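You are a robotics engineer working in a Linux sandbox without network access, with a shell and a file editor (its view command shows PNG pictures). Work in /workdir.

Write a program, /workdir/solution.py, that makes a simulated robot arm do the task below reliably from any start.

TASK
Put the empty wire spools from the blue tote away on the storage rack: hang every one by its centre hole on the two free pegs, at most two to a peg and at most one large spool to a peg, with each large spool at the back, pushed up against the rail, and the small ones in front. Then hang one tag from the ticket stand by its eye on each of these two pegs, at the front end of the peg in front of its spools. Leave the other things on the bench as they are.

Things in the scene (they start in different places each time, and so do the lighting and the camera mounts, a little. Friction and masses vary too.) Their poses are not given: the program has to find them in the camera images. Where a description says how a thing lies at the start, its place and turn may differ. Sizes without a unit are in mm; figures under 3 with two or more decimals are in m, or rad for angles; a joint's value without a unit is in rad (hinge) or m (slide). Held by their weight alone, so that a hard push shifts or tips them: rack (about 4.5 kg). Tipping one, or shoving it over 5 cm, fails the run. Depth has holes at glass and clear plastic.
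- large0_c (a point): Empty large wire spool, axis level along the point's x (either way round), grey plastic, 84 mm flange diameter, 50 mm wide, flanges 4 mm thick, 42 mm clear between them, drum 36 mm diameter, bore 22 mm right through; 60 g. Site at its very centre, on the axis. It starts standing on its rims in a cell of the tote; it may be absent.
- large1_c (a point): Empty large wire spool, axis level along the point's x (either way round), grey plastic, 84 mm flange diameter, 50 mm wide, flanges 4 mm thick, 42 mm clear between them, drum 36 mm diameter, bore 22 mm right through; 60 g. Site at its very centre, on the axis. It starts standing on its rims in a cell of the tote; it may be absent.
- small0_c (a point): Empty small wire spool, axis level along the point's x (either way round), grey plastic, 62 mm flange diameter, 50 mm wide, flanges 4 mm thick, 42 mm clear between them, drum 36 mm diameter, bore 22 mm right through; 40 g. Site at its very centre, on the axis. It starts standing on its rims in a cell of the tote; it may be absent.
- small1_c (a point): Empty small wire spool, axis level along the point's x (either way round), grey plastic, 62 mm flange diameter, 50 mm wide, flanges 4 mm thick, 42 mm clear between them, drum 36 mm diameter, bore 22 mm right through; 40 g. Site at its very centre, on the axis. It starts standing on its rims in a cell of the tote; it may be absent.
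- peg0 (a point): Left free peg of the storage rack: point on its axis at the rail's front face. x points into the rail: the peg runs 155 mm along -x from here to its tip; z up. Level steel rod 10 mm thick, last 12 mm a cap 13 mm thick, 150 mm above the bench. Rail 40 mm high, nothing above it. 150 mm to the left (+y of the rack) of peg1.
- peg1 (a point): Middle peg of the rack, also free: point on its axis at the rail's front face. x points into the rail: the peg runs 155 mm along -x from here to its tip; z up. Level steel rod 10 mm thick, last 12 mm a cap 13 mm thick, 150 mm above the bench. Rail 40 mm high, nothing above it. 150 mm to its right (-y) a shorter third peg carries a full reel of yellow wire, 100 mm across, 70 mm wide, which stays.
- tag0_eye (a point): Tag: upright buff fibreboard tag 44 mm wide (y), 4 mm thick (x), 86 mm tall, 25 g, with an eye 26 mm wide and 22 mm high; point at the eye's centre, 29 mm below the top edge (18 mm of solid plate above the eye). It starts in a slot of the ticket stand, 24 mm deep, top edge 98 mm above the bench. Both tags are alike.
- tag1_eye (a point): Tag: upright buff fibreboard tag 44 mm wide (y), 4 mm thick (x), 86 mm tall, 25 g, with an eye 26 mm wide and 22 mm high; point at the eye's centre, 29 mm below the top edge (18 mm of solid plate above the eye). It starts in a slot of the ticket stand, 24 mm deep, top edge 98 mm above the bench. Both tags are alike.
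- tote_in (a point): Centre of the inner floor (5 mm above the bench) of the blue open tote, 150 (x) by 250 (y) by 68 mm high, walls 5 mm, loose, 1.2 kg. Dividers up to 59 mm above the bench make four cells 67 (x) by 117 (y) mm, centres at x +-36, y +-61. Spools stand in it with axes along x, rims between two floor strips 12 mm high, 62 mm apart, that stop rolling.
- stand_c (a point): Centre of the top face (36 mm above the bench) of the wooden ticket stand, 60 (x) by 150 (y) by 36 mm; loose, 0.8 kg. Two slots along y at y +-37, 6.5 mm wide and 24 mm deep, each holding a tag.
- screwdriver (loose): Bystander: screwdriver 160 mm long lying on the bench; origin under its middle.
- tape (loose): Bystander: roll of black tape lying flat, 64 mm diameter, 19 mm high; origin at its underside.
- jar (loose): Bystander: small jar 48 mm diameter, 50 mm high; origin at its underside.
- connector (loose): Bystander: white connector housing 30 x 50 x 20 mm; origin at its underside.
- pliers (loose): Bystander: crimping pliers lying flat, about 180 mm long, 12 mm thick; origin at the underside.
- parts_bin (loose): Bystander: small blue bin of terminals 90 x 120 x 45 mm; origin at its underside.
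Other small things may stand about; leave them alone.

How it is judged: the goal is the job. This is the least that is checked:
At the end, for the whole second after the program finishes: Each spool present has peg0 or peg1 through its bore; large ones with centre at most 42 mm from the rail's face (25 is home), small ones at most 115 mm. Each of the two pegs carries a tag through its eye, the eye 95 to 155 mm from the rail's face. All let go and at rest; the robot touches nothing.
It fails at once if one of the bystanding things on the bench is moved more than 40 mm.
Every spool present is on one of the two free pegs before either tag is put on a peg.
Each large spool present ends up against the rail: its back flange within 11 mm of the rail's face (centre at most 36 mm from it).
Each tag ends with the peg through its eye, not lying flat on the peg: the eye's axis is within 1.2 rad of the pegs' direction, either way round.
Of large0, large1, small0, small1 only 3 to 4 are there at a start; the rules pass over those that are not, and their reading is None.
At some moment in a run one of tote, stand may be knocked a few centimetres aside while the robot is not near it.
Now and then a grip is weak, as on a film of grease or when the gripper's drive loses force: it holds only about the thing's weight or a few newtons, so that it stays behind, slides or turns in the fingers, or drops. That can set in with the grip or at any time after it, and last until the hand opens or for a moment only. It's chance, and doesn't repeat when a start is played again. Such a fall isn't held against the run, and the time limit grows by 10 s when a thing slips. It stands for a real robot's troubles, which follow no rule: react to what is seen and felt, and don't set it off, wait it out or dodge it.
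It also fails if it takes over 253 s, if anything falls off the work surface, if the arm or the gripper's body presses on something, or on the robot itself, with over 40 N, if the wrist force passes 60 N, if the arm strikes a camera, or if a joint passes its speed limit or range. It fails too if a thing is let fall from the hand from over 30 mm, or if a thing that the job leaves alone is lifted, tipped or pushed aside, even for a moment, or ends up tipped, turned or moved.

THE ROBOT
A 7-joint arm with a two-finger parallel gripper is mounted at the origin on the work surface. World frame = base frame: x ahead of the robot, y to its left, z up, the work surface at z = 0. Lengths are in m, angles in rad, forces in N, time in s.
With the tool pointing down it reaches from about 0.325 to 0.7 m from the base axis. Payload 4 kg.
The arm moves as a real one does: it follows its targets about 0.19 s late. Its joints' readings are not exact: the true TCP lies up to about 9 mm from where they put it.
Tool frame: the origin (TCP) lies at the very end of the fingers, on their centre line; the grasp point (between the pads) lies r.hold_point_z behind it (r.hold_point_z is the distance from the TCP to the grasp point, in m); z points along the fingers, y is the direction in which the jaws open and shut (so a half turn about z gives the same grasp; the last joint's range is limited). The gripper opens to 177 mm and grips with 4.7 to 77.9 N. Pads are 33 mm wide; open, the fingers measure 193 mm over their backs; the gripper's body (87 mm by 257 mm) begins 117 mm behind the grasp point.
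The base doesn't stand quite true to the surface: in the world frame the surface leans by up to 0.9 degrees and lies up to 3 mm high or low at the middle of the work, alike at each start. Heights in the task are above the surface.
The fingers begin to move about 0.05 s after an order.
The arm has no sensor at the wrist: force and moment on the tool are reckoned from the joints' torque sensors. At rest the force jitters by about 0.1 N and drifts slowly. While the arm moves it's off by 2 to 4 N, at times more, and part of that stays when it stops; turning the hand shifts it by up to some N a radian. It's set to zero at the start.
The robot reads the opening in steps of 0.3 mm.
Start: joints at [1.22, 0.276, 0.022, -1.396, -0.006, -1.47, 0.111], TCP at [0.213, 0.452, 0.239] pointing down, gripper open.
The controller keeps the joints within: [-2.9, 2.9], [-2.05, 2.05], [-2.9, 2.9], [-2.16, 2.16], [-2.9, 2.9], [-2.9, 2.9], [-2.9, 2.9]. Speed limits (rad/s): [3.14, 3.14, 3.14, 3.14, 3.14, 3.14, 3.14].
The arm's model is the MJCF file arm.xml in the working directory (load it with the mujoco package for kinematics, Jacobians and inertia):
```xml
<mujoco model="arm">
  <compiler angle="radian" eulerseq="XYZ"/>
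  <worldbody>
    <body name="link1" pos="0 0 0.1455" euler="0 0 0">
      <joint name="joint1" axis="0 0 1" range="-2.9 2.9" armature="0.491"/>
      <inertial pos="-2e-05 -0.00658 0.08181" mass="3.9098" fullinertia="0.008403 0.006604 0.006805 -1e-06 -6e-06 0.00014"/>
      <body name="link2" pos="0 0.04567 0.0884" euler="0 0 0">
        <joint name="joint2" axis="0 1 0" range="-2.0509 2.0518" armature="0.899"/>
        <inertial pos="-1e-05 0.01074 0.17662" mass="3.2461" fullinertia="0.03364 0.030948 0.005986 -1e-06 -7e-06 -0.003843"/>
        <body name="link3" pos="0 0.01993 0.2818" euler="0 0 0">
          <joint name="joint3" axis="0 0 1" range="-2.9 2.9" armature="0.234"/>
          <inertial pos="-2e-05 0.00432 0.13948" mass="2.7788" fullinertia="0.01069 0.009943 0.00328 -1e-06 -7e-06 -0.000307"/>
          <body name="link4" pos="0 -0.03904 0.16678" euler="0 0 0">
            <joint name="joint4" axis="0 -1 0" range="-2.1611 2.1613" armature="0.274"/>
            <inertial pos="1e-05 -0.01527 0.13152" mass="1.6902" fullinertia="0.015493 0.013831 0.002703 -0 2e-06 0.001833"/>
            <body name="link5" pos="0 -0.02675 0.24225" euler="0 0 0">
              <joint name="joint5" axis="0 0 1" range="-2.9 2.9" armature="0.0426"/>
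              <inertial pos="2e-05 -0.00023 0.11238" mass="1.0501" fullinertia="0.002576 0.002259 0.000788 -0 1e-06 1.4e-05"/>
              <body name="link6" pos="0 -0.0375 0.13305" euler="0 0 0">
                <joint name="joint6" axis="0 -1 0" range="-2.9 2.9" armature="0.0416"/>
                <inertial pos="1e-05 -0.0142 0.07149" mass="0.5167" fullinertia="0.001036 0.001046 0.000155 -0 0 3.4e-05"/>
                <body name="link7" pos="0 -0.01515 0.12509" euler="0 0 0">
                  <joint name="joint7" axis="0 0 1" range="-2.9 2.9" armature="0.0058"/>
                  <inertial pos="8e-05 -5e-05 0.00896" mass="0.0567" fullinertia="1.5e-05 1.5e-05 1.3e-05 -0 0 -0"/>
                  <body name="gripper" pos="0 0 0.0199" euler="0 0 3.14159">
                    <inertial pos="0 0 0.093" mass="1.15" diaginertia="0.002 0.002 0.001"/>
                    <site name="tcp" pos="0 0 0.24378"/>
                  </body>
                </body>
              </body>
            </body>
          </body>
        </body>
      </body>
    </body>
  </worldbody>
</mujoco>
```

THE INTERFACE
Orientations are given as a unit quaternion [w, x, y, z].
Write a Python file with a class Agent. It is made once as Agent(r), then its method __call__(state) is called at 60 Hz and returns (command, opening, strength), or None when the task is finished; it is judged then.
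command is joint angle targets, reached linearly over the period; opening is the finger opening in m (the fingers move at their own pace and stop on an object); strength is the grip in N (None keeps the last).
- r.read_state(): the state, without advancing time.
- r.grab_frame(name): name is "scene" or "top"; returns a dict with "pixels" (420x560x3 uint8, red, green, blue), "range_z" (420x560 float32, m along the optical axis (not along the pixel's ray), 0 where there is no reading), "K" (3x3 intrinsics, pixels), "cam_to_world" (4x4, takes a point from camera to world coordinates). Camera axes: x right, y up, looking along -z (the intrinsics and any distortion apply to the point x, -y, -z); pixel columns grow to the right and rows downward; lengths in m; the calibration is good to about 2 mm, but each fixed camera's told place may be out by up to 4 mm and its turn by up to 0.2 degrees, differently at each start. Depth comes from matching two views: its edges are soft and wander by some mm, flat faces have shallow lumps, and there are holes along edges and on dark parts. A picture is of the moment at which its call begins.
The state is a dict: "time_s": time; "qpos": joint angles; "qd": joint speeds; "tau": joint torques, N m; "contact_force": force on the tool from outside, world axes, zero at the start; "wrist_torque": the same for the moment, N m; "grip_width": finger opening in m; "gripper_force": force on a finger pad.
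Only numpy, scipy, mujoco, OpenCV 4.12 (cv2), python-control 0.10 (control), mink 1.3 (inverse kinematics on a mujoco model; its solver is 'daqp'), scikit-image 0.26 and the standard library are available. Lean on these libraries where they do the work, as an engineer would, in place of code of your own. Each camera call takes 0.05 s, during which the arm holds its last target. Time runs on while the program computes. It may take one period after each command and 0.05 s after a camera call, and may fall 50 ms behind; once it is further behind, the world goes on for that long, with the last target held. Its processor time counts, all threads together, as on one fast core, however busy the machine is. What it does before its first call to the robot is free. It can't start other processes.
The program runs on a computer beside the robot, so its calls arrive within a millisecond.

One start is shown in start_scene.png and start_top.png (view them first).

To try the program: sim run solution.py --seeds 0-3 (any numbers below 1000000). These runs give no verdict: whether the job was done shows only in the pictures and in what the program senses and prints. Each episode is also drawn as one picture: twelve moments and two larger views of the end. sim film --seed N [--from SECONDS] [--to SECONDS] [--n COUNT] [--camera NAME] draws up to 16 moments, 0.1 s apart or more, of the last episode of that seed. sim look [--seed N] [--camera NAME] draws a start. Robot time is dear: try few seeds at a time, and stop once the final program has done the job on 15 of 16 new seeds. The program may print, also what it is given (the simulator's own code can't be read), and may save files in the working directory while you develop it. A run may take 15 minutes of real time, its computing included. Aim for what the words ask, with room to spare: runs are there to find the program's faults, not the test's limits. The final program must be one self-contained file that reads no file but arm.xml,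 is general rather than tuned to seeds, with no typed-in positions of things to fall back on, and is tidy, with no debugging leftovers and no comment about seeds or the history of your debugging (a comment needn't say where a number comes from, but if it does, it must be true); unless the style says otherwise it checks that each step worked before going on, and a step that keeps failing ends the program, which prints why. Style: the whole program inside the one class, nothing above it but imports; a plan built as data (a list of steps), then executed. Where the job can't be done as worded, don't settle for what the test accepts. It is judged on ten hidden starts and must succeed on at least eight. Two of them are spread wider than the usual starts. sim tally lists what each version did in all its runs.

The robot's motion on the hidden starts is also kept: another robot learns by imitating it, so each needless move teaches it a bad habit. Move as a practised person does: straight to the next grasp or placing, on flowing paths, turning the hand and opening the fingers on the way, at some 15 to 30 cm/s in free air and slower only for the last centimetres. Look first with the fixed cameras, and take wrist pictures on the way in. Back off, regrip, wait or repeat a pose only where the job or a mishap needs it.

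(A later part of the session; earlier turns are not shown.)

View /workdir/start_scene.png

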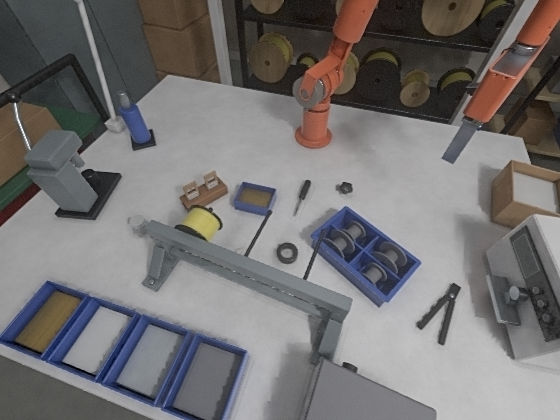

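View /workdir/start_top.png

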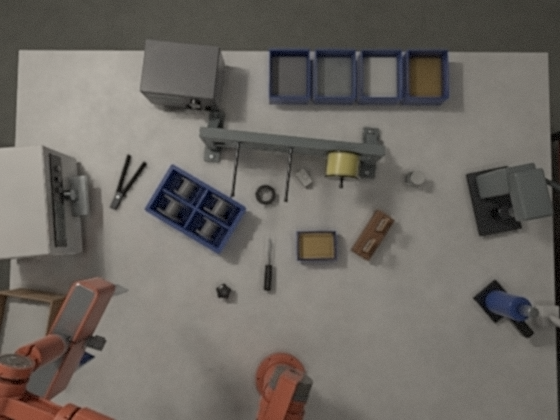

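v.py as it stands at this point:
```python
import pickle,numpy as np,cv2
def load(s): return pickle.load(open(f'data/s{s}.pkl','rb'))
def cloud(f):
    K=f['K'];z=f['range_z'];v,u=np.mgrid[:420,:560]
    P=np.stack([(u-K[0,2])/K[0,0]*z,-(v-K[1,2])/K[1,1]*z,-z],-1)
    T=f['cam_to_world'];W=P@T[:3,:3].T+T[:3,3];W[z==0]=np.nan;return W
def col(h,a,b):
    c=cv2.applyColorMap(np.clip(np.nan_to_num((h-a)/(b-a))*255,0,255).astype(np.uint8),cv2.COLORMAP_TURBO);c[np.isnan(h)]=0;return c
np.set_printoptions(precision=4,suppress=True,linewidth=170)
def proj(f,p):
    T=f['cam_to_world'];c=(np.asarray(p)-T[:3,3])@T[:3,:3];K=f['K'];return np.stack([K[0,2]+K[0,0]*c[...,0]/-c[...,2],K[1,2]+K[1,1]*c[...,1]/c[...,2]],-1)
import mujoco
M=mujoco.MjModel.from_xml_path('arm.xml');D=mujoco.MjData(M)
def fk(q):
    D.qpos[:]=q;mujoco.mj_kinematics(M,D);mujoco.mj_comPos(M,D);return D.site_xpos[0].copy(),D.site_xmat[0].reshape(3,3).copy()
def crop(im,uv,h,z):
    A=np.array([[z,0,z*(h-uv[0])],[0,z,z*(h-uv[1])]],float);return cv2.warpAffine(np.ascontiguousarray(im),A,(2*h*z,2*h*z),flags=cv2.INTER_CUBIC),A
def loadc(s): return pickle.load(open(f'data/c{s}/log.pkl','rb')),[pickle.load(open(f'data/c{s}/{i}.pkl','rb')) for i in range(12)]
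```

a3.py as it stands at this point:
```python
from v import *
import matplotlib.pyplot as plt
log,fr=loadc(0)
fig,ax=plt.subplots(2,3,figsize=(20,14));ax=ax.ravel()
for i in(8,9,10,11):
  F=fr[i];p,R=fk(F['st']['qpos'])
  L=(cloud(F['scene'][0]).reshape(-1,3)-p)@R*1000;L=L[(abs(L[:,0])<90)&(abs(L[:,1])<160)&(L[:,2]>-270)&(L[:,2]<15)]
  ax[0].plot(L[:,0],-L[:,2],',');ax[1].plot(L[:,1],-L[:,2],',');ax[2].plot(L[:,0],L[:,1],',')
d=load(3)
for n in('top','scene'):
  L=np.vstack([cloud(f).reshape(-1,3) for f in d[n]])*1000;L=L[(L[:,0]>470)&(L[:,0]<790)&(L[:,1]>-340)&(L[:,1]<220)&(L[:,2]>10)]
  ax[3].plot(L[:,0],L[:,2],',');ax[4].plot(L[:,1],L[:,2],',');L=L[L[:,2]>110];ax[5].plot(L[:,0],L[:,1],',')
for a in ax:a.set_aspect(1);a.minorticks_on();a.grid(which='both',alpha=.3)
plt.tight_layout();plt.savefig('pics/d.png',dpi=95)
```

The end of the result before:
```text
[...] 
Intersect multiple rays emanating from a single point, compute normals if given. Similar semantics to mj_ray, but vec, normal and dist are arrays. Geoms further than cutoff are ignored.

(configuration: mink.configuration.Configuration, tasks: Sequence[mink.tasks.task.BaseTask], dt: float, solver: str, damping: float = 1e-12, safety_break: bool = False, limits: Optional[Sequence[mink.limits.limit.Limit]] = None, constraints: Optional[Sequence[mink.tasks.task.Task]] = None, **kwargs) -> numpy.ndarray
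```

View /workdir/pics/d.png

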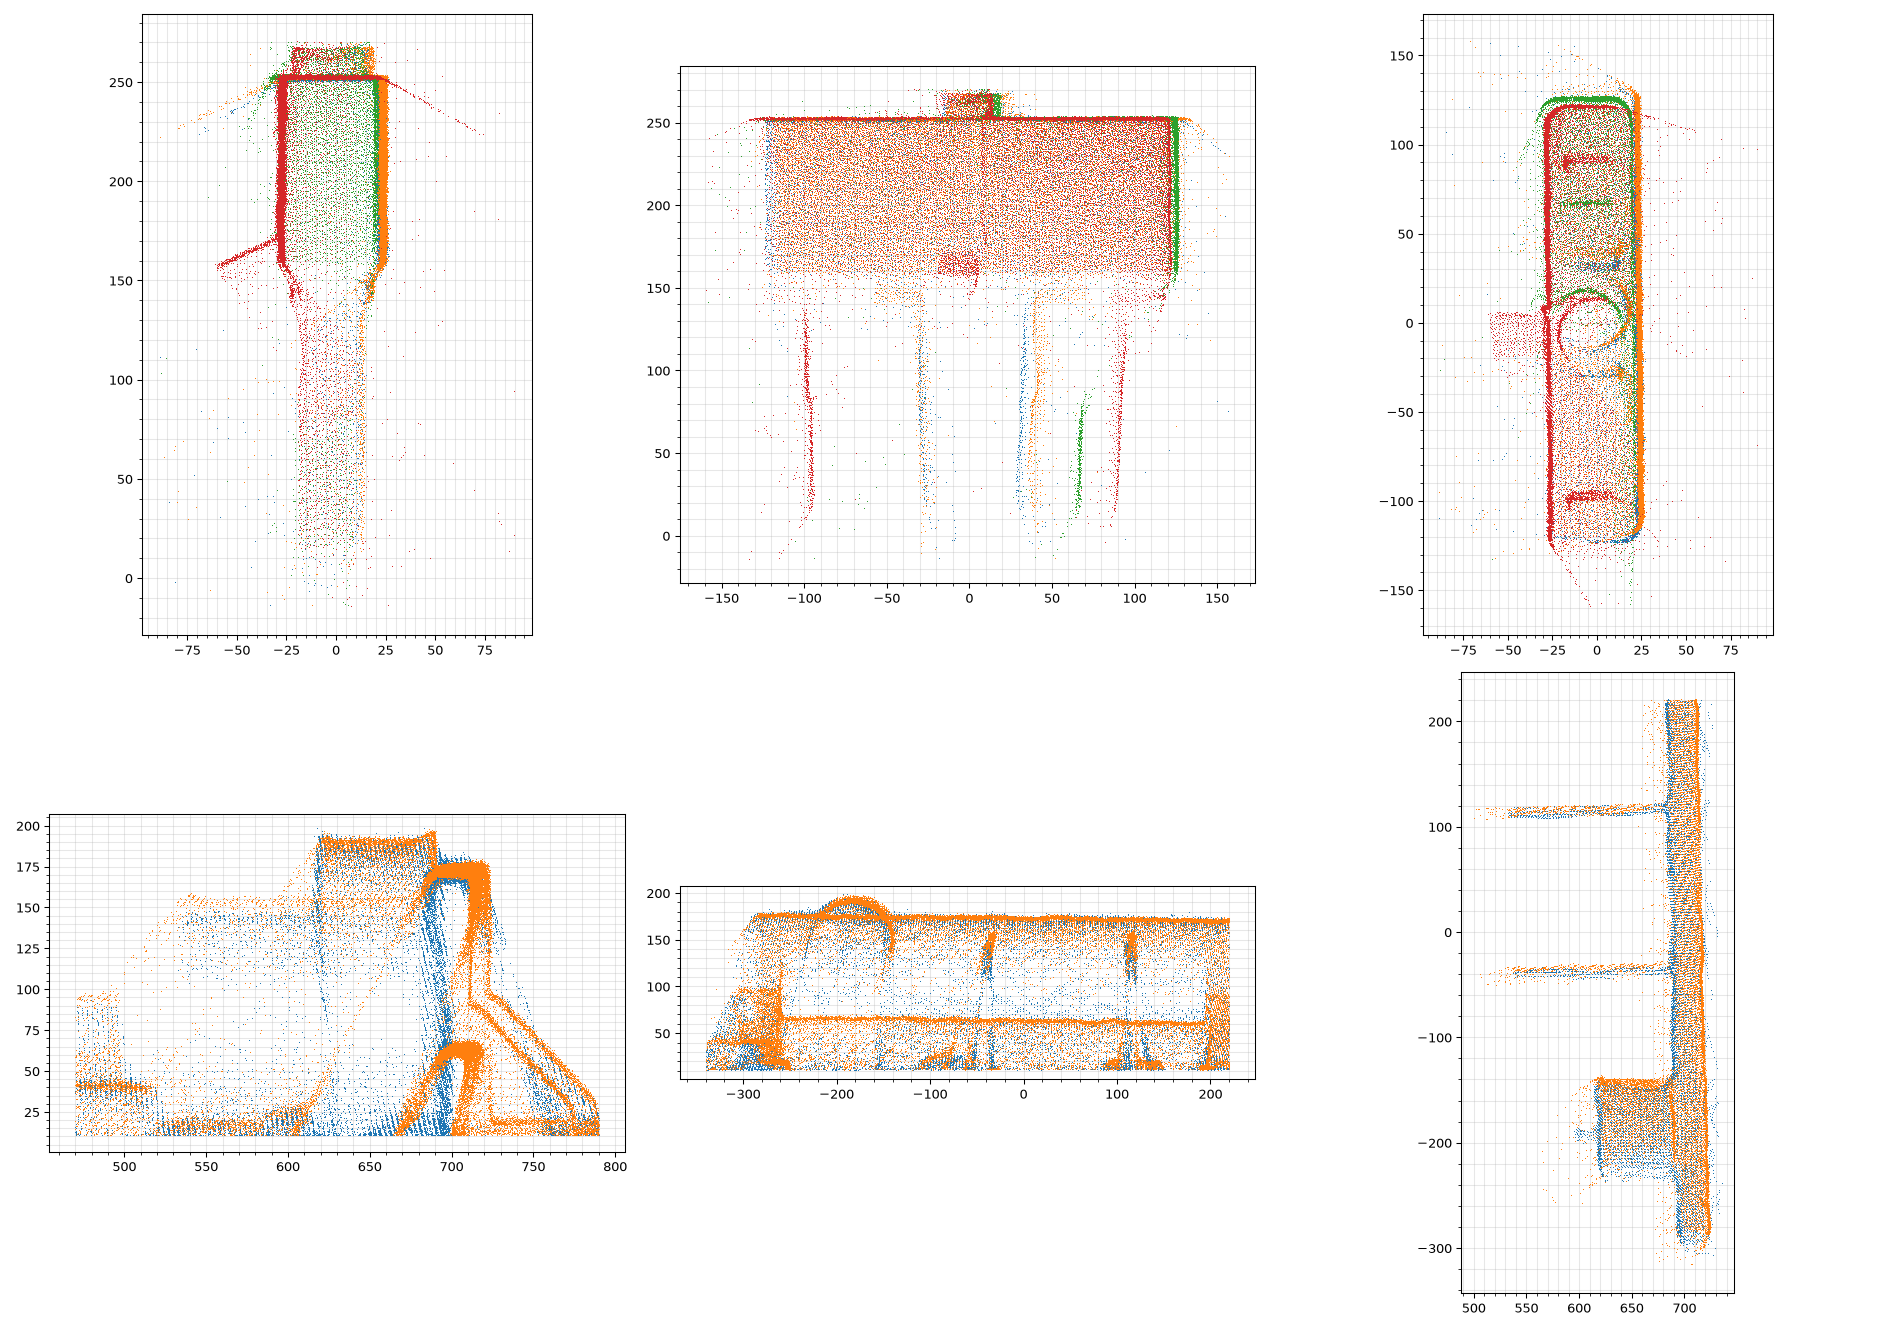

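```bash
cd /workdir; mkdir -p src; cat > src/1_model.py <<'E'
    # ------------------------------------------------------------------ geometry

    @staticmethod
    def pose(p=(0, 0, 0), yaw=0.0, pitch=0.0, roll=0.0):
        T = np.eye(4)
        T[:3, :3] = Rotation.from_euler("ZYX", [yaw, pitch, roll]).as_matrix()
        T[:3, 3] = p
        return T

    @staticmethod
    def apply(T, points):
        return np.asarray(points) @ T[:3, :3].T + T[:3, 3]

    @staticmethod
    def shifted(T, shift, turn=None):
        """T moved by a shift and turned about its own origin, both in bench axes."""
        T = T.copy()
        T[:3, 3] += shift
        if turn is not None:
            T[:3, :3] = Rotation.from_rotvec(turn).as_matrix() @ T[:3, :3]
        return T

    @staticmethod
    def gap(A, B):
        """Shift and turn that take pose A to pose B."""
        return np.r_[B[:3, 3] - A[:3, 3], Rotation.from_matrix(B[:3, :3] @ A[:3, :3].T).as_rotvec()]

    def shapes(self):
        """Parts of every modelled body in mm: ("box", centre, half sizes) or (axis, centre, (radius, half length))."""
        def spool(radius):
            return [("x", (-23, 0, 0), (radius, 2)), ("x", (23, 0, 0), (radius, 2)), ("x", (0, 0, 0), (18, 21))]

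        tag = [("box", (0, 0, 20), (2, 22, 9)), ("box", (0, 0, -34), (2, 22, 23)),
               ("box", (0, -17.5, 0), (2, 4.5, 11)), ("box", (0, 17.5, 0), (2, 4.5, 11))]
        rack = [("box", (15, 0, 150), (15, 260, 20))]
        for y in (0, 150):
            rack += [("x", (-71.5, y, 150), (5, 71.5)), ("x", (-149, y, 150), (6.5, 6))]
        tote = [("box", (0, 0, 2.5), (75, 125, 2.5)), ("box", (0, 0, 30), (2.5, 120, 29)),
                ("box", (0, 0, 30), (70, 2.5, 29))]
        hand = [("box", (0, 0, -195.5), (25.5, 115, 48.3)), ("box", (0, 0, -195.5), (15.5, 125, 48.3))]
        for s in (-1, 1):
            tote += [("box", (72.5 * s, 0, 34), (2.5, 125, 34)), ("box", (0, 122.5 * s, 34), (75, 2.5, 34)),
                     ("box", (77.5 * s, 0, 66), (2.5, 130, 2)), ("box", (0, 127.5 * s, 66), (80, 2.5, 2))]
            hand += [("z", (15.5 * s, y, -195.5), (10, 48.3)) for y in (-115, 115)]
        finger = [("box", (0, 0, -68), (16.5, 4, 68))]
        return {"rack": rack, "reel": [("x", (-37, -150, 144), (50, 36))], "tote": tote,
                "stand": [("box", (0, 0, 18), (30, 75, 18))], "tag0": tag, "tag1": tag,
                "large0": spool(42), "large1": spool(42), "small0": spool(31), "small1": spool(31),
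                "hand": hand, "finger0": finger, "finger1": finger,
                "fittings": [("box", (-44, 0, -148), (18, 17, 19.5)), ("box", (0, 0, -140), (19, 70, 7)),
                             ("z", (0, 0, -315), (26, 70))]}

    @staticmethod
    def creases(kind, centre, size):
        """Samples along a part's edges: rows of point, tangent and the two adjoining face normals."""
        if kind == "box":
            ring, half = np.array([(1, 1, 0), (-1, 1, 0), (-1, -1, 0), (1, -1, 0)]) * size, size[2]
        else:
            angle = np.linspace(0, 2 * np.pi, 48, endpoint=False)
            ring, half = size[0] * np.c_[np.cos(angle), np.sin(angle), 0 * angle], size[1]
        up = np.array([0, 0, 1.0])
        sides = np.roll(ring, -1, 0) - ring
        normals = np.cross(sides, up) / np.linalg.norm(sides, axis=1)[:, None]
        rows = []
        for i, (corner, side, normal) in enumerate(zip(ring, sides, normals)):
            for start, run, other in ((corner + half * up, side, up), (corner - half * up, side, -up),
                                      (corner - half * up, 2 * half * up, normals[i - 1])):
                length = np.linalg.norm(run)
                count = max(1, round(length / 0.005))
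                rows += [(start + run * (k + 0.5) / count, run / length, normal, other) for k in range(count)]
        rows = np.roll(rows, 1 if kind == "x" else 0, axis=2)
        rows[:, 0] += centre
        return rows

    def build_world(self):
        """A MuJoCo model of the known shapes, used for ray casting and for clearances."""
        self.parts = {name: [(kind, np.array(centre) / 1000, np.array(size) / 1000) for kind, centre, size in parts]
                      for name, parts in self.shapes().items()}
        self.edges = {name: np.concatenate([self.creases(*part) for part in parts])
                      for name, parts in self.parts.items()}
        spec = mujoco.MjSpec()
        spec.worldbody.add_geom(type=mujoco.mjtGeom.mjGEOM_BOX, size=[3, 3, 0.05], pos=[0, 0, -0.05])
        for name, parts in self.parts.items():
            body = spec.worldbody.add_body(name=name, mocap=True)
            for kind, centre, size in parts:
                body.add_geom(type=mujoco.mjtGeom.mjGEOM_BOX if kind == "box" else mujoco.mjtGeom.mjGEOM_CYLINDER,
                              pos=centre, size=np.resize(size, 3), quat=[1, 0, float(kind == "x"), 0])
        self.world = spec.compile()
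        self.world_data = mujoco.MjData(self.world)
        self.at = {}
        for name in self.parts:
            self.put(name, None)

    def put(self, name, T):
        """Record a body's pose; None takes it out of the model."""
        self.at[name] = T
        T = self.pose((0, 0, -5)) if T is None else T
        index = self.world.body(name).mocapid[0]
        self.world_data.mocap_pos[index] = T[:3, 3]
        mujoco.mju_mat2Quat(self.world_data.mocap_quat[index], T[:3, :3].ravel())
        mujoco.mj_kinematics(self.world, self.world_data)

    def put_hand(self, T, opening):
        self.put("hand", T)
        self.put("fittings", T)
        for name, side in (("finger0", -1), ("finger1", 1)):
            self.put(name, self.shifted(T, T[:3, 1] * side * (opening / 2 + 0.004)))

E
cat > src/2_vision.py <<'E'
    # ------------------------------------------------------------------ pictures and model fitting

    def picture(self, camera):
        """A frame whose camera pose is given in the bench frame."""
        raw = self.r.grab_frame(camera)
        depth = np.where(raw["range_z"] > 0, raw["range_z"], np.nan).astype(np.float32)
        return SimpleNamespace(camera=camera, rgb=raw["pixels"].astype(np.float32), depth=depth, K=raw["K"],
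                               T=self.camera_fix[camera] @ raw["cam_to_world"] @ np.diag([1.0, -1, -1, 1]))

    @staticmethod
    def project(view, points):
        local = (points - view.T[:3, 3]) @ view.T[:3, :3]
        return local[..., :2] / local[..., 2:] * view.K[0, 0] + view.K[:2, 2], local[..., 2]

    @staticmethod
    def rays(view, pixels):
        """Ray directions, scaled to unit depth."""
        return np.c_[(pixels - view.K[:2, 2]) / view.K[0, 0], np.ones(len(pixels))] @ view.T[:3, :3].T

    @staticmethod
    def sample(image, pixels):
        return cv2.remap(image, pixels.astype(np.float32), None, cv2.INTER_LINEAR, borderMode=cv2.BORDER_REPLICATE)

    def cloud(self, views):
        """Points and colours of all depth readings."""
        for view in views:
            if not hasattr(view, "points"):
                rows, cols = np.nonzero(view.depth < 1.7)
                view.points = view.T[:3, 3] + self.rays(view, np.c_[cols, rows]) * view.depth[rows, cols, None]
                view.colours = view.rgb[rows, cols]
        return np.vstack([view.points for view in views]), np.vstack([view.colours for view in views])

    def cast(self, view, pixels):
        """Depth, body and surface normal that the model predicts at the pixels."""
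        rays, count = self.rays(view, pixels), len(pixels)
        length = np.linalg.norm(rays, axis=1)
        geom, distance, normal = np.zeros(count, np.int32), np.zeros(count), np.zeros(3 * count)
        if count:
            mujoco.mj_multiRay(self.world, self.world_data, view.T[:3, 3].copy(), (rays / length[:, None]).ravel(),
                               None, True, -1, geom, distance, normal, count, 10.0)
        return np.where(geom < 0, 3.0, distance / length), self.world.geom_bodyid[geom.clip(0)], normal.reshape(-1, 3)

    def outline(self, name, view):
        """Points on a body's visible outline, and the outline's outward direction in the picture."""
        T, body = self.at[name], self.world.body(name).id
        edges = (self.edges[name].reshape(-1, 3) @ T[:3, :3].T).reshape(-1, 4, 3)
        edges[:, 0] += T[:3, 3]
        facing = np.einsum("nij,nj->ni", edges[:, 2:], edges[:, 0] - view.T[:3, 3])
        edges = edges[facing[:, 0] * facing[:, 1] < 0]
        points = edges[:, 0]
        across = np.cross(edges[:, 1], points - view.T[:3, 3])
        across *= np.sign(np.sum(across * (edges[:, 2] + edges[:, 3]), 1))[:, None]
        outward = across @ view.T[:3, :2]
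        outward /= np.linalg.norm(outward, axis=1)[:, None] + 1e-12
        pixels, depth = self.project(view, points)
        near_depth, near_body, _ = self.cast(view, pixels + 0.15 * outward)
        far_depth, far_body, _ = self.cast(view, pixels + 1.5 * outward)
        keep = (near_body != body) & (far_body != body) & (near_depth > depth - 0.003) & (far_depth > depth - 0.01)
        keep &= np.all((pixels > 3) & (pixels < np.array(view.depth.shape[::-1]) - 4), 1)
        keep &= ~(self.sample(view.depth, pixels[None])[0] < depth - 0.04)
        return points[keep], outward[keep]

    def edge_terms(self, name, view, reach):
        """Where the picture's colour edges lie from the outline: points, directions, offsets and their spread."""
        points, outward = self.outline(name, view)
        if not len(points):
            return points, points, np.zeros(0), np.zeros(0)
        pixels, depth = self.project(view, points)
        steps = np.arange(-reach - 1, reach + 1.01, 0.5)
        line = pixels[:, None] + steps[:, None] * outward[:, None]
        along = (outward[:, ::-1] * (1, -1))[:, None]
        profile = sum(self.sample(view.rgb, line + k * along) for k in (-0.7, 0, 0.7)) / 3
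        strength = np.linalg.norm(profile[:, 2:] - profile[:, :-2], axis=2)
        before, here, after, steps = strength[:, :-2], strength[:, 1:-1], strength[:, 2:], steps[2:-2]
        merit = (here >= before) * (here > after) * here * np.exp(-(steps / reach) ** 2)
        best = np.arange(len(points)), merit.argmax(1)
        bend = np.maximum(2 * here[best] - before[best] - after[best], 1e-3)
        offset = steps[best[1]] + 0.25 * (after[best] - before[best]) / bend
        offset[merit[best] < 6] = 99
        pixel_size = depth / view.K[0, 0]
        slant = -np.sum(outward * (pixels - view.K[:2, 2]), 1) / view.K[0, 0]
        spread = pixel_size * np.hypot(0.4, 8 / (here[best] + 1))
        return points, np.c_[outward, slant] @ view.T[:3, :3].T, offset * pixel_size, spread

    def render(self, name, view, budget=1500):
        """The model's depth, body mask and normals on a grid of pixels around a body."""
        corners = self.project(view, self.apply(self.at[name], self.edges[name][::3, 0]))[0]
        limit = np.array(view.depth.shape[::-1]) - 1
        low, high = np.clip([corners.min(0) - 3, corners.max(0) + 4], 0, limit).astype(int)
        stride = int(np.clip(np.sqrt(np.prod(high - low) / budget) + 0.7, 1, 3))
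        cols, rows = np.meshgrid(np.arange(low[0], high[0] + 1, stride), np.arange(low[1], high[1] + 1, stride))
        pixels = np.dstack([cols, rows])
        depth, body, normal = self.cast(view, pixels.reshape(-1, 2))
        return SimpleNamespace(pixels=pixels, stride=stride, depth=depth.reshape(cols.shape),
                               mask=body.reshape(cols.shape) == self.world.body(name).id,
                               normal=normal.reshape(*cols.shape, 3), measured=view.depth[rows, cols])

    def depth_terms(self, name, view):
        """The same as edge_terms for depth readings on the body's faces, away from the soft edges."""
        shot = self.render(name, view)
        soft = cv2.GaussianBlur(shot.depth, (0, 0), 1.5 / shot.stride)
        use = shot.mask & (np.abs(soft - shot.depth) < 0.001) & np.isfinite(shot.measured)
        rays, normal, depth = self.rays(view, shot.pixels[use]), shot.normal[use], shot.depth[use]
        offset = (shot.measured[use] - depth) * np.sum(rays * normal, 1)
        return view.T[:3, 3] + rays * depth[:, None], normal, offset, 0.0015 + 0.0025 * depth ** 2

    def fit(self, name, views, freedom, reaches=(3, 2, 1.5)):
        """Refine a body's pose; freedom is its prior spread along and about its own axes.

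        Returns the share of the outline that the pictures confirm, and the information matrix."""
        start = self.at[name]
        basis = np.kron(np.eye(2), start[:3, :3]) * freedom
        x = np.zeros(6)
        for reach in reaches:
            terms = [self.edge_terms(name, view, reach) for view in views]
            edge_count = sum(len(term[0]) for term in terms)
            terms += [self.depth_terms(name, view) for view in views]
            points, direction, offset, spread = (np.concatenate(column) for column in zip(*terms))
            J = np.c_[direction, np.cross(points - self.at[name][:3, 3], direction)] / spread[:, None]
            A, b, step = J @ basis, offset / spread, np.zeros(6)
            for width in (2 * reach, reach, reach, 1.5):
                weight = 1 / (1 + ((b - A @ step) / width) ** 2) ** 2
                step = np.linalg.solve((A.T * weight) @ A + np.eye(6), A.T @ (weight * b) - x)
            x += step
            self.put(name, self.shifted(start, *np.split(basis @ x, 2)))
        return np.sum(np.abs(b - A @ step)[:edge_count] < 1.5) / max(edge_count, 20), (J.T * weight) @ J

    def level(self, view):
        """Correct a camera's pose so that the bench it sees is the plane z = 0."""
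        points = self.cloud([view])[0][::7]
        points = points[(np.abs(points[:, 2]) < 0.025) & (points[:, 0] > 0.1) & (np.hypot(*points.T[:2]) < 0.8)]
        for tolerance in (0.01, 0.006, 0.005, 0.005):
            A = np.c_[points[:, :2], np.ones(len(points))]
            plane = np.linalg.lstsq(A, points[:, 2], rcond=None)[0]
            points = points[np.abs(A @ plane - points[:, 2]) < tolerance]
        self.correct(view, self.pose((0, 0, -plane[2]), pitch=plane[0], roll=-plane[1]))

    def correct(self, view, fix):
        self.camera_fix[view.camera] = fix @ self.camera_fix[view.camera]
        view.T, view.points = fix @ view.T, self.apply(fix, view.points)

    def locate(self, name, views):
        """Find the rack, tote or stand by matching its plan view at a telling height; returns the fit's quality."""
        cell, side = 0.005, 0.95
        points, colours = self.cloud(views)
        red, _, blue = colours.T
        (low, high), tinted, yaws = {
            "rack": ((0.135, 0.18), True, np.arange(-90, 90, 2)),
            "tote": ((0.05, 0.075), blue > 1.35 * red, np.arange(-90, 90, 3)),
            "stand": ((0.028, 0.11), red > 1.3 * blue, np.arange(-90, 90, 4))}[name]
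        points = points[tinted & (points[:, 2] > low) & (points[:, 2] < high)]
        origin = np.array([-0.1, -side])
        seen = np.histogram2d(points[:, 1], points[:, 0], [np.arange(o - cell / 2, side, cell) for o in origin[::-1]])[0]
        seen = (seen > 0).astype(np.float32)
        radius = int(np.linalg.norm(self.edges[name][:, 0, :2], axis=1).max() / cell) + 5
        x, y = np.meshgrid(*[np.arange(-radius, radius + 1) * cell] * 2)
        plan = np.zeros(x.shape, np.float32)
        for kind, centre, size in self.parts[name]:
            half = size if kind == "box" else size[[1, 0, 0]]
            if centre[2] + half[2] > low:
                plan[(np.abs(x - centre[0]) < half[0] + 1e-4) & (np.abs(y - centre[1]) < half[1] + 1e-4)] = 1
        plan += 0.7 * (cv2.dilate(plan, np.ones((3, 3))) - cv2.dilate(plan, np.ones((9, 9))))
        matches = []
        for yaw in yaws:
            turned = cv2.warpAffine(plan, cv2.getRotationMatrix2D((radius, radius), -float(yaw), 1), plan.shape)
            _, score, _, spot = cv2.minMaxLoc(cv2.filter2D(seen, -1, turned, borderType=cv2.BORDER_CONSTANT))
            matches.append((score, spot, yaw))
        _, spot, yaw = max(matches)
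        self.put(name, self.pose((*(origin + cell * np.array(spot)), 0), np.radians(yaw)))
        return self.fit(name, views, self.ON_BENCH, (3, 2, 1.5, 1.5))[0]

E
cat > t0.py <<'E'
from v import *
import time
hdr='''
from types import SimpleNamespace
import cv2, mujoco, numpy as np
from scipy.spatial.transform import Rotation
class Agent:
    ON_BENCH=np.array([.01,.01,0,0,0,.1])
    def __init__(self,r):
        self.r=r;self.build_world();self.camera_fix={'top':np.eye(4),'scene':np.eye(4)}
'''
cv2.setNumThreads(1)
exec(hdr+open('src/1_model.py').read()+open('src/2_vision.py').read())
class R:
    def __init__(s,d):s.d=d;s.i=0
    def grab_frame(s,n):return s.d[n][s.i]
def draw(a,view,names,c,h=60,z=4):
    im,A=crop(np.clip(view.rgb[...,::-1]*1.3,0,255).astype(np.uint8),a.project(view,np.array(c))[0],h,z)
    for n in names:
        if a.at[n] is None: continue
        for u in a.project(view,a.outline(n,view)[0])[0]: cv2.circle(im,(A@np.r_[u,1]).round().astype(int),1,(0,255,0),-1)
    return im
def xyy(T):return np.r_[T[:2,3]*1000,np.degrees(np.arctan2(T[1,0],T[0,0]))]
if __name__=='__main__':
  rows=[];res={}
  for s in range(12):
    a=Agent(R(load(s)));V=[a.picture(n) for n in('scene','top')];t=time.time()
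    for v in V:a.level(v)
    o=[];ims=[]
    for n in('rack','tote','stand'):
        q=a.locate(n,V);P=[]
        if n=='rack':a.put('reel',a.at[n])
        if n=='stand':
            for i in(0,1):a.put(f'tag{i}',a.at[n]@a.pose((0,.074*i-.037,.069)))
        for v in V:
            q=a.fit(n,[v],a.ON_BENCH)[0];P.append(xyy(a.at[n]));o.append(round(float(q),2))
            ims.append(draw(a,v,[n],a.apply(a.at[n],(0,0,.15 if n=='rack' else .04)),*{'rack':(120,2),'tote':(60,4),'stand':(40,6)}[n]))
            for k,tm in(('e',a.edge_terms(n,v,2.5)),('d',a.depth_terms(n,v))):
                Ti=np.linalg.inv(a.at[n]);res.setdefault((n,v.camera,k),[]).append(np.c_[a.apply(Ti,tm[0]),tm[2]])
        o.append((P[1]-P[0]).round(1))
    print(s,*o,round(time.time()-t,2))
    if s in(0,10):rows+=[np.vstack(ims[0::2]),np.vstack(ims[1::2])]
  cv2.imwrite('pics/d.png',np.hstack(rows))
  import matplotlib.pyplot as plt
  fig,ax=plt.subplots(3,4,figsize=(20,15))
  for x,(k,L) in zip(ax.ravel(),res.items()):
    L=np.vstack(L)*1000;L=L[abs(L[:,3])<10];h=x.hexbin(L[:,1]+.25*L[:,2],L[:,0]+.25*L[:,2],L[:,3],gridsize=60,reduce_C_function=np.median,vmin=-3,vmax=3,cmap='turbo');x.set_title(str(k))
  plt.colorbar(h);plt.tight_layout();plt.savefig('pics/e.png',dpi=90)
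E
python t0.py
```

View /workdir/pics/d.png

View /workdir/pics/e.png

```text
0 0.75 0.69 [ 5.9  1.1 -0.2] 0.93 0.83 [ 6.4  1.7 -0.1] 0.92 0.95 [ 7.7  3.1 -0.1] 0.92
1 0.8 0.66 [-2.1 -2.7  0. ] 0.94 0.93 [-2.4  5.  -0.1] 1.0 0.99 [-0.9  8.7 -0.1] 0.88
2 0.84 0.77 [ 7.1 -1.6 -0. ] 0.81 0.58 [-1.1 -0.5  1.3] 0.98 0.89 [ 8.3 -0.7 -0.3] 0.83
3 0.72 0.86 [-0.2 -3.6 -0.2] 0.95 0.57 [ 3.5  0.9 -0.1] 1.0 0.95 [-2.9 -5.2 -0.2] 0.83
4 0.68 0.7 [-1.9 -2.  -0.5] 0.92 0.82 [ 0.5 -0.6 -0.2] 0.97 0.86 [-3.1 -1.7 -0.7] 0.82
5 0.79 0.66 [-1.8 -0.4 -0.3] 0.87 0.73 [ 0.7  2.2 -0.3] 1.0 0.97 [-2.3  2.7 -0.4] 0.82
6 0.71 0.8 [-3.1 -3.1 -0.1] 0.88 0.89 [-3.8 -3.8  0.1] 1.0 0.92 [-4.2 -3.6  0.1] 0.82
7 0.86 0.72 [ 1.5 -1.5  0.1] 0.81 0.76 [ 2.2 -4.8  0.1] 1.0 0.85 [ 1.1 -3.7  0.1] 0.82
8 0.82 0.76 [-0.7  0.1 -0.1] 0.92 0.85 [-1.2 -1.6  0.2] 1.0 0.96 [-0.4  0.5  0.3] 0.83
9 0.82 0.49 [-2.9 -1.5  0.3] 0.95 0.61 [ 7.2 -2.4 -1.6] 0.99 0.77 [8.8 0.6 0.1] 0.83
10 0.78 0.84 [-1.3 -3.6 -0.2] 0.77 0.75 [-2.1 -2.1  0.6] 0.97 0.89 [-3.7 -2.7  0.1] 0.84
11 0.72 0.68 [-1.5  1.5 -0.2] 0.78 0.92 [-1.4  0.1 -0.1] 0.93 0.87 [-1.2  3.5  0.7] 0.92
```

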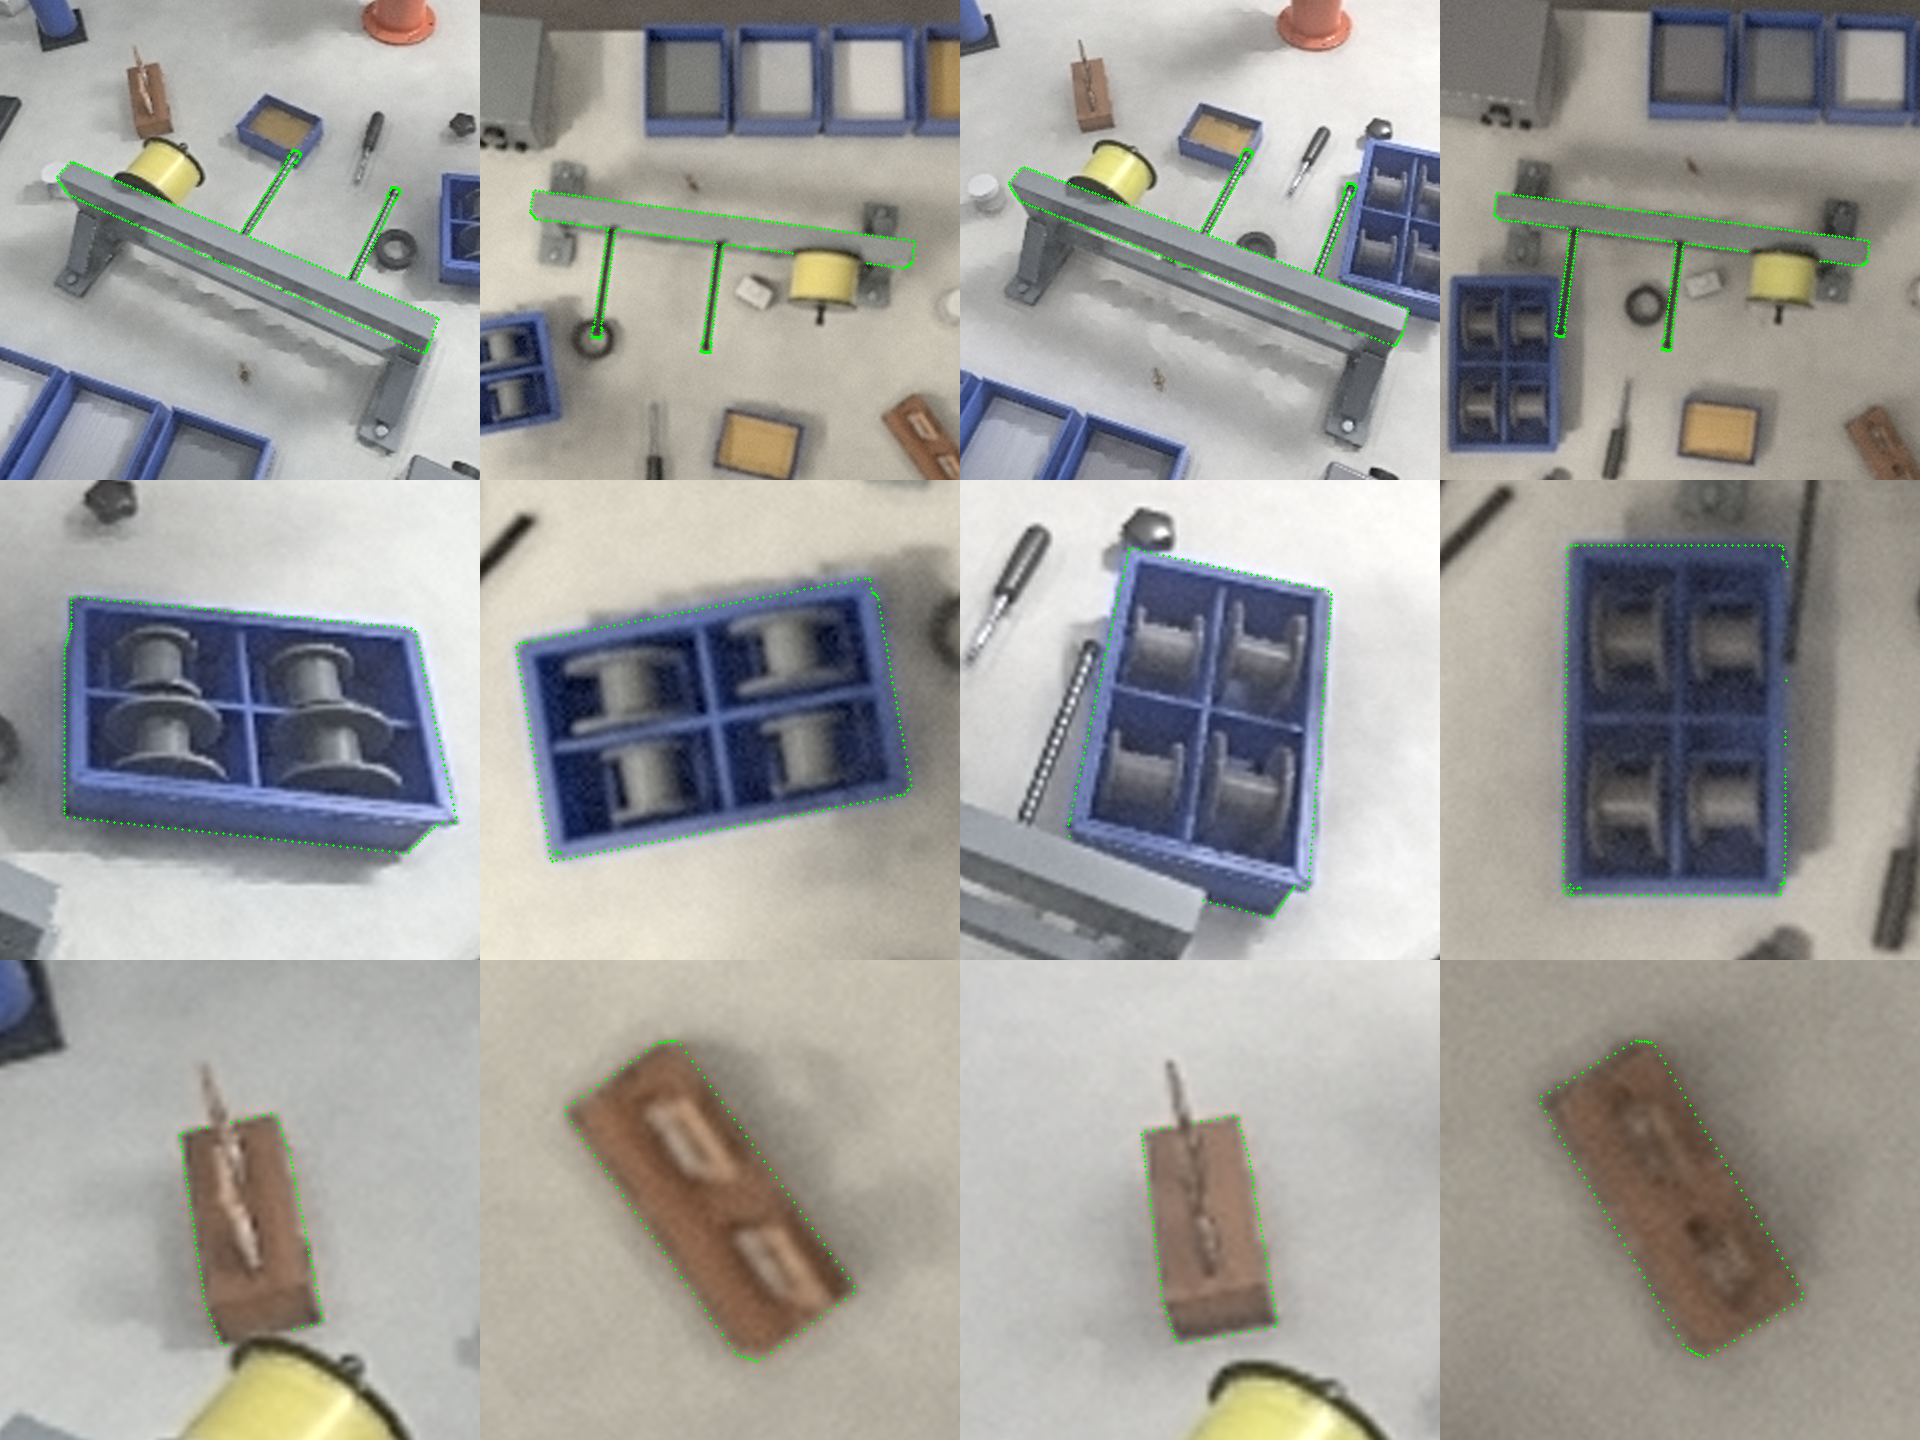

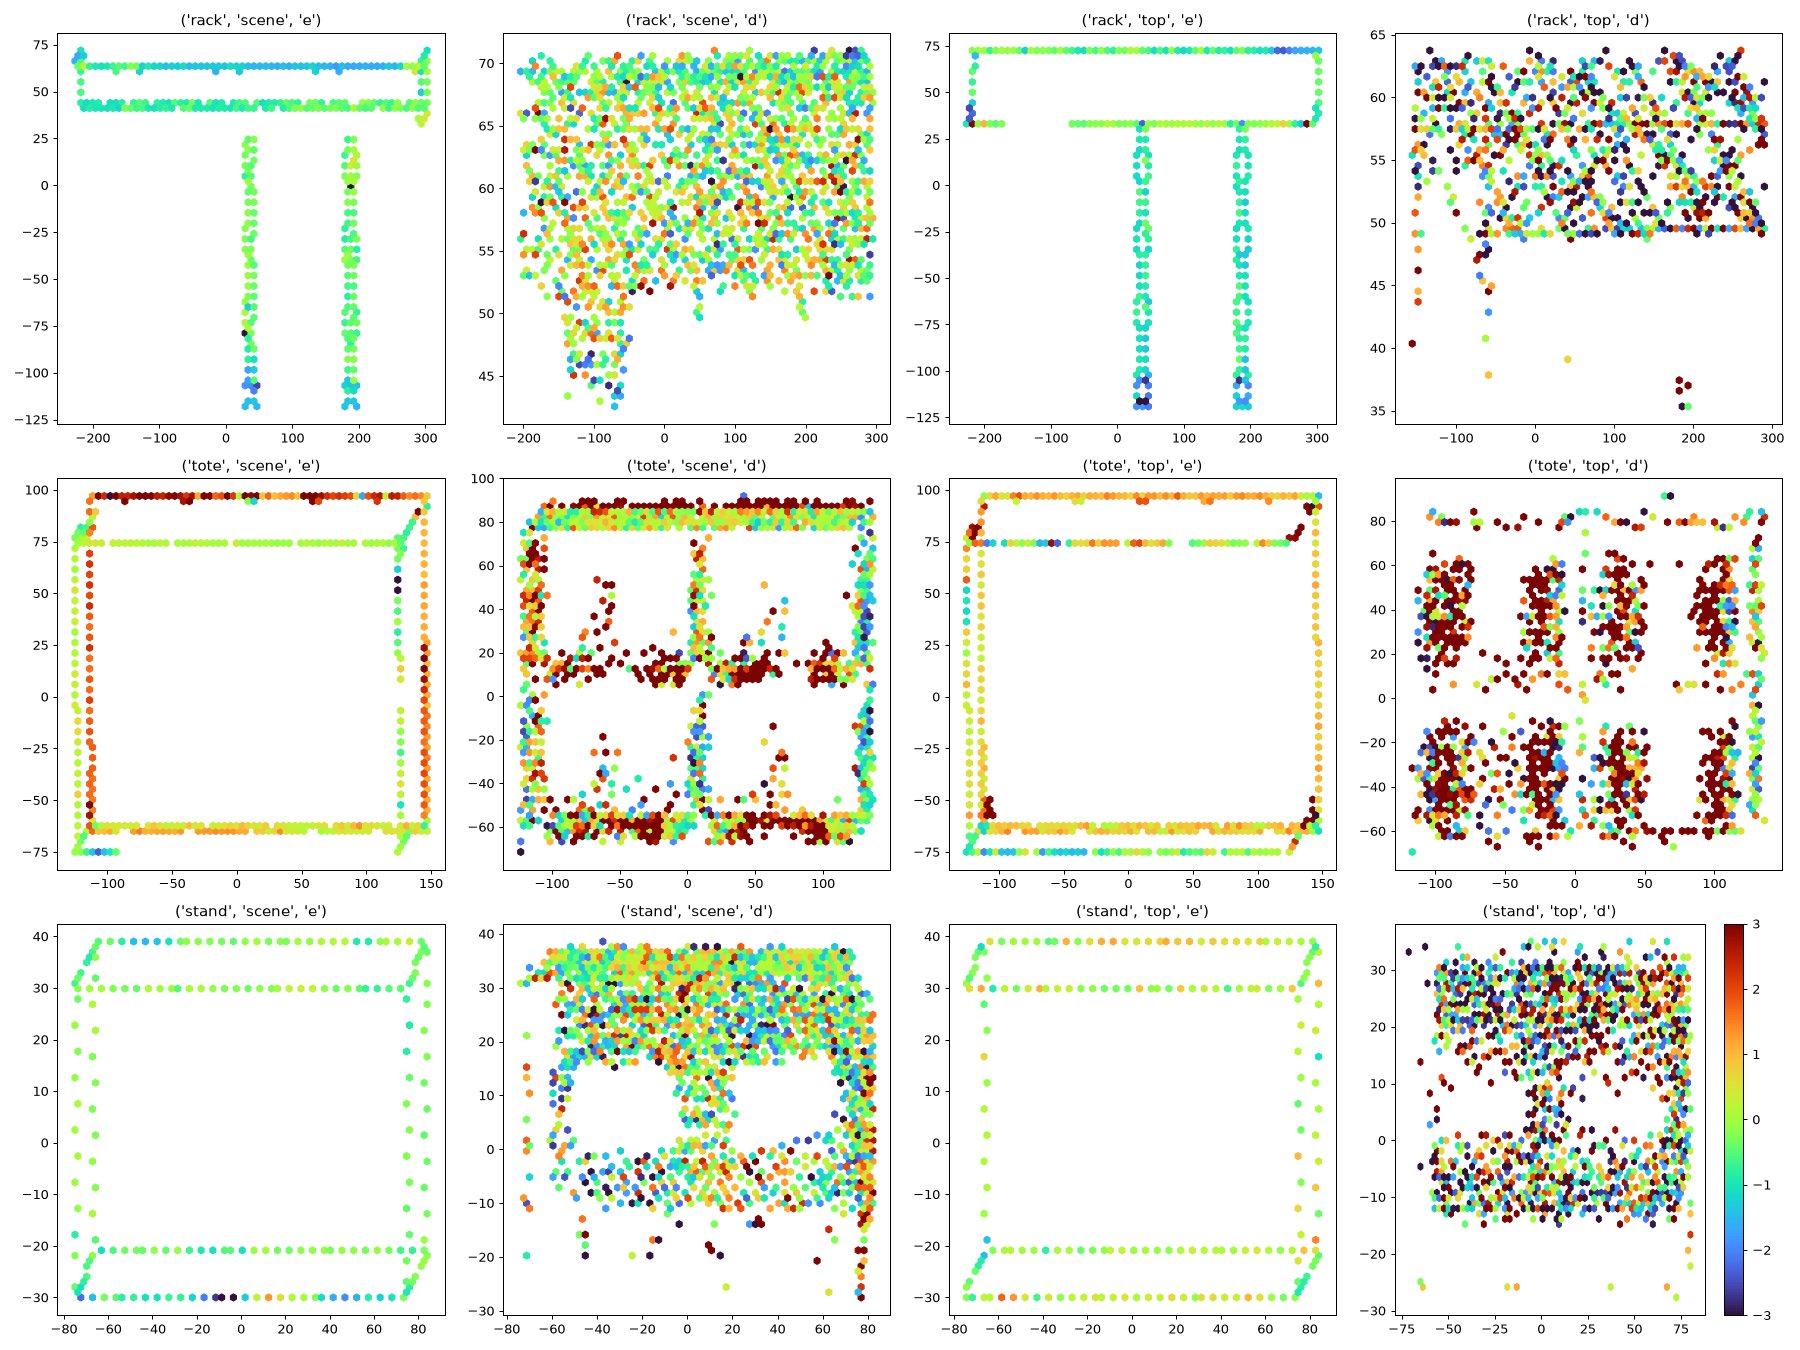

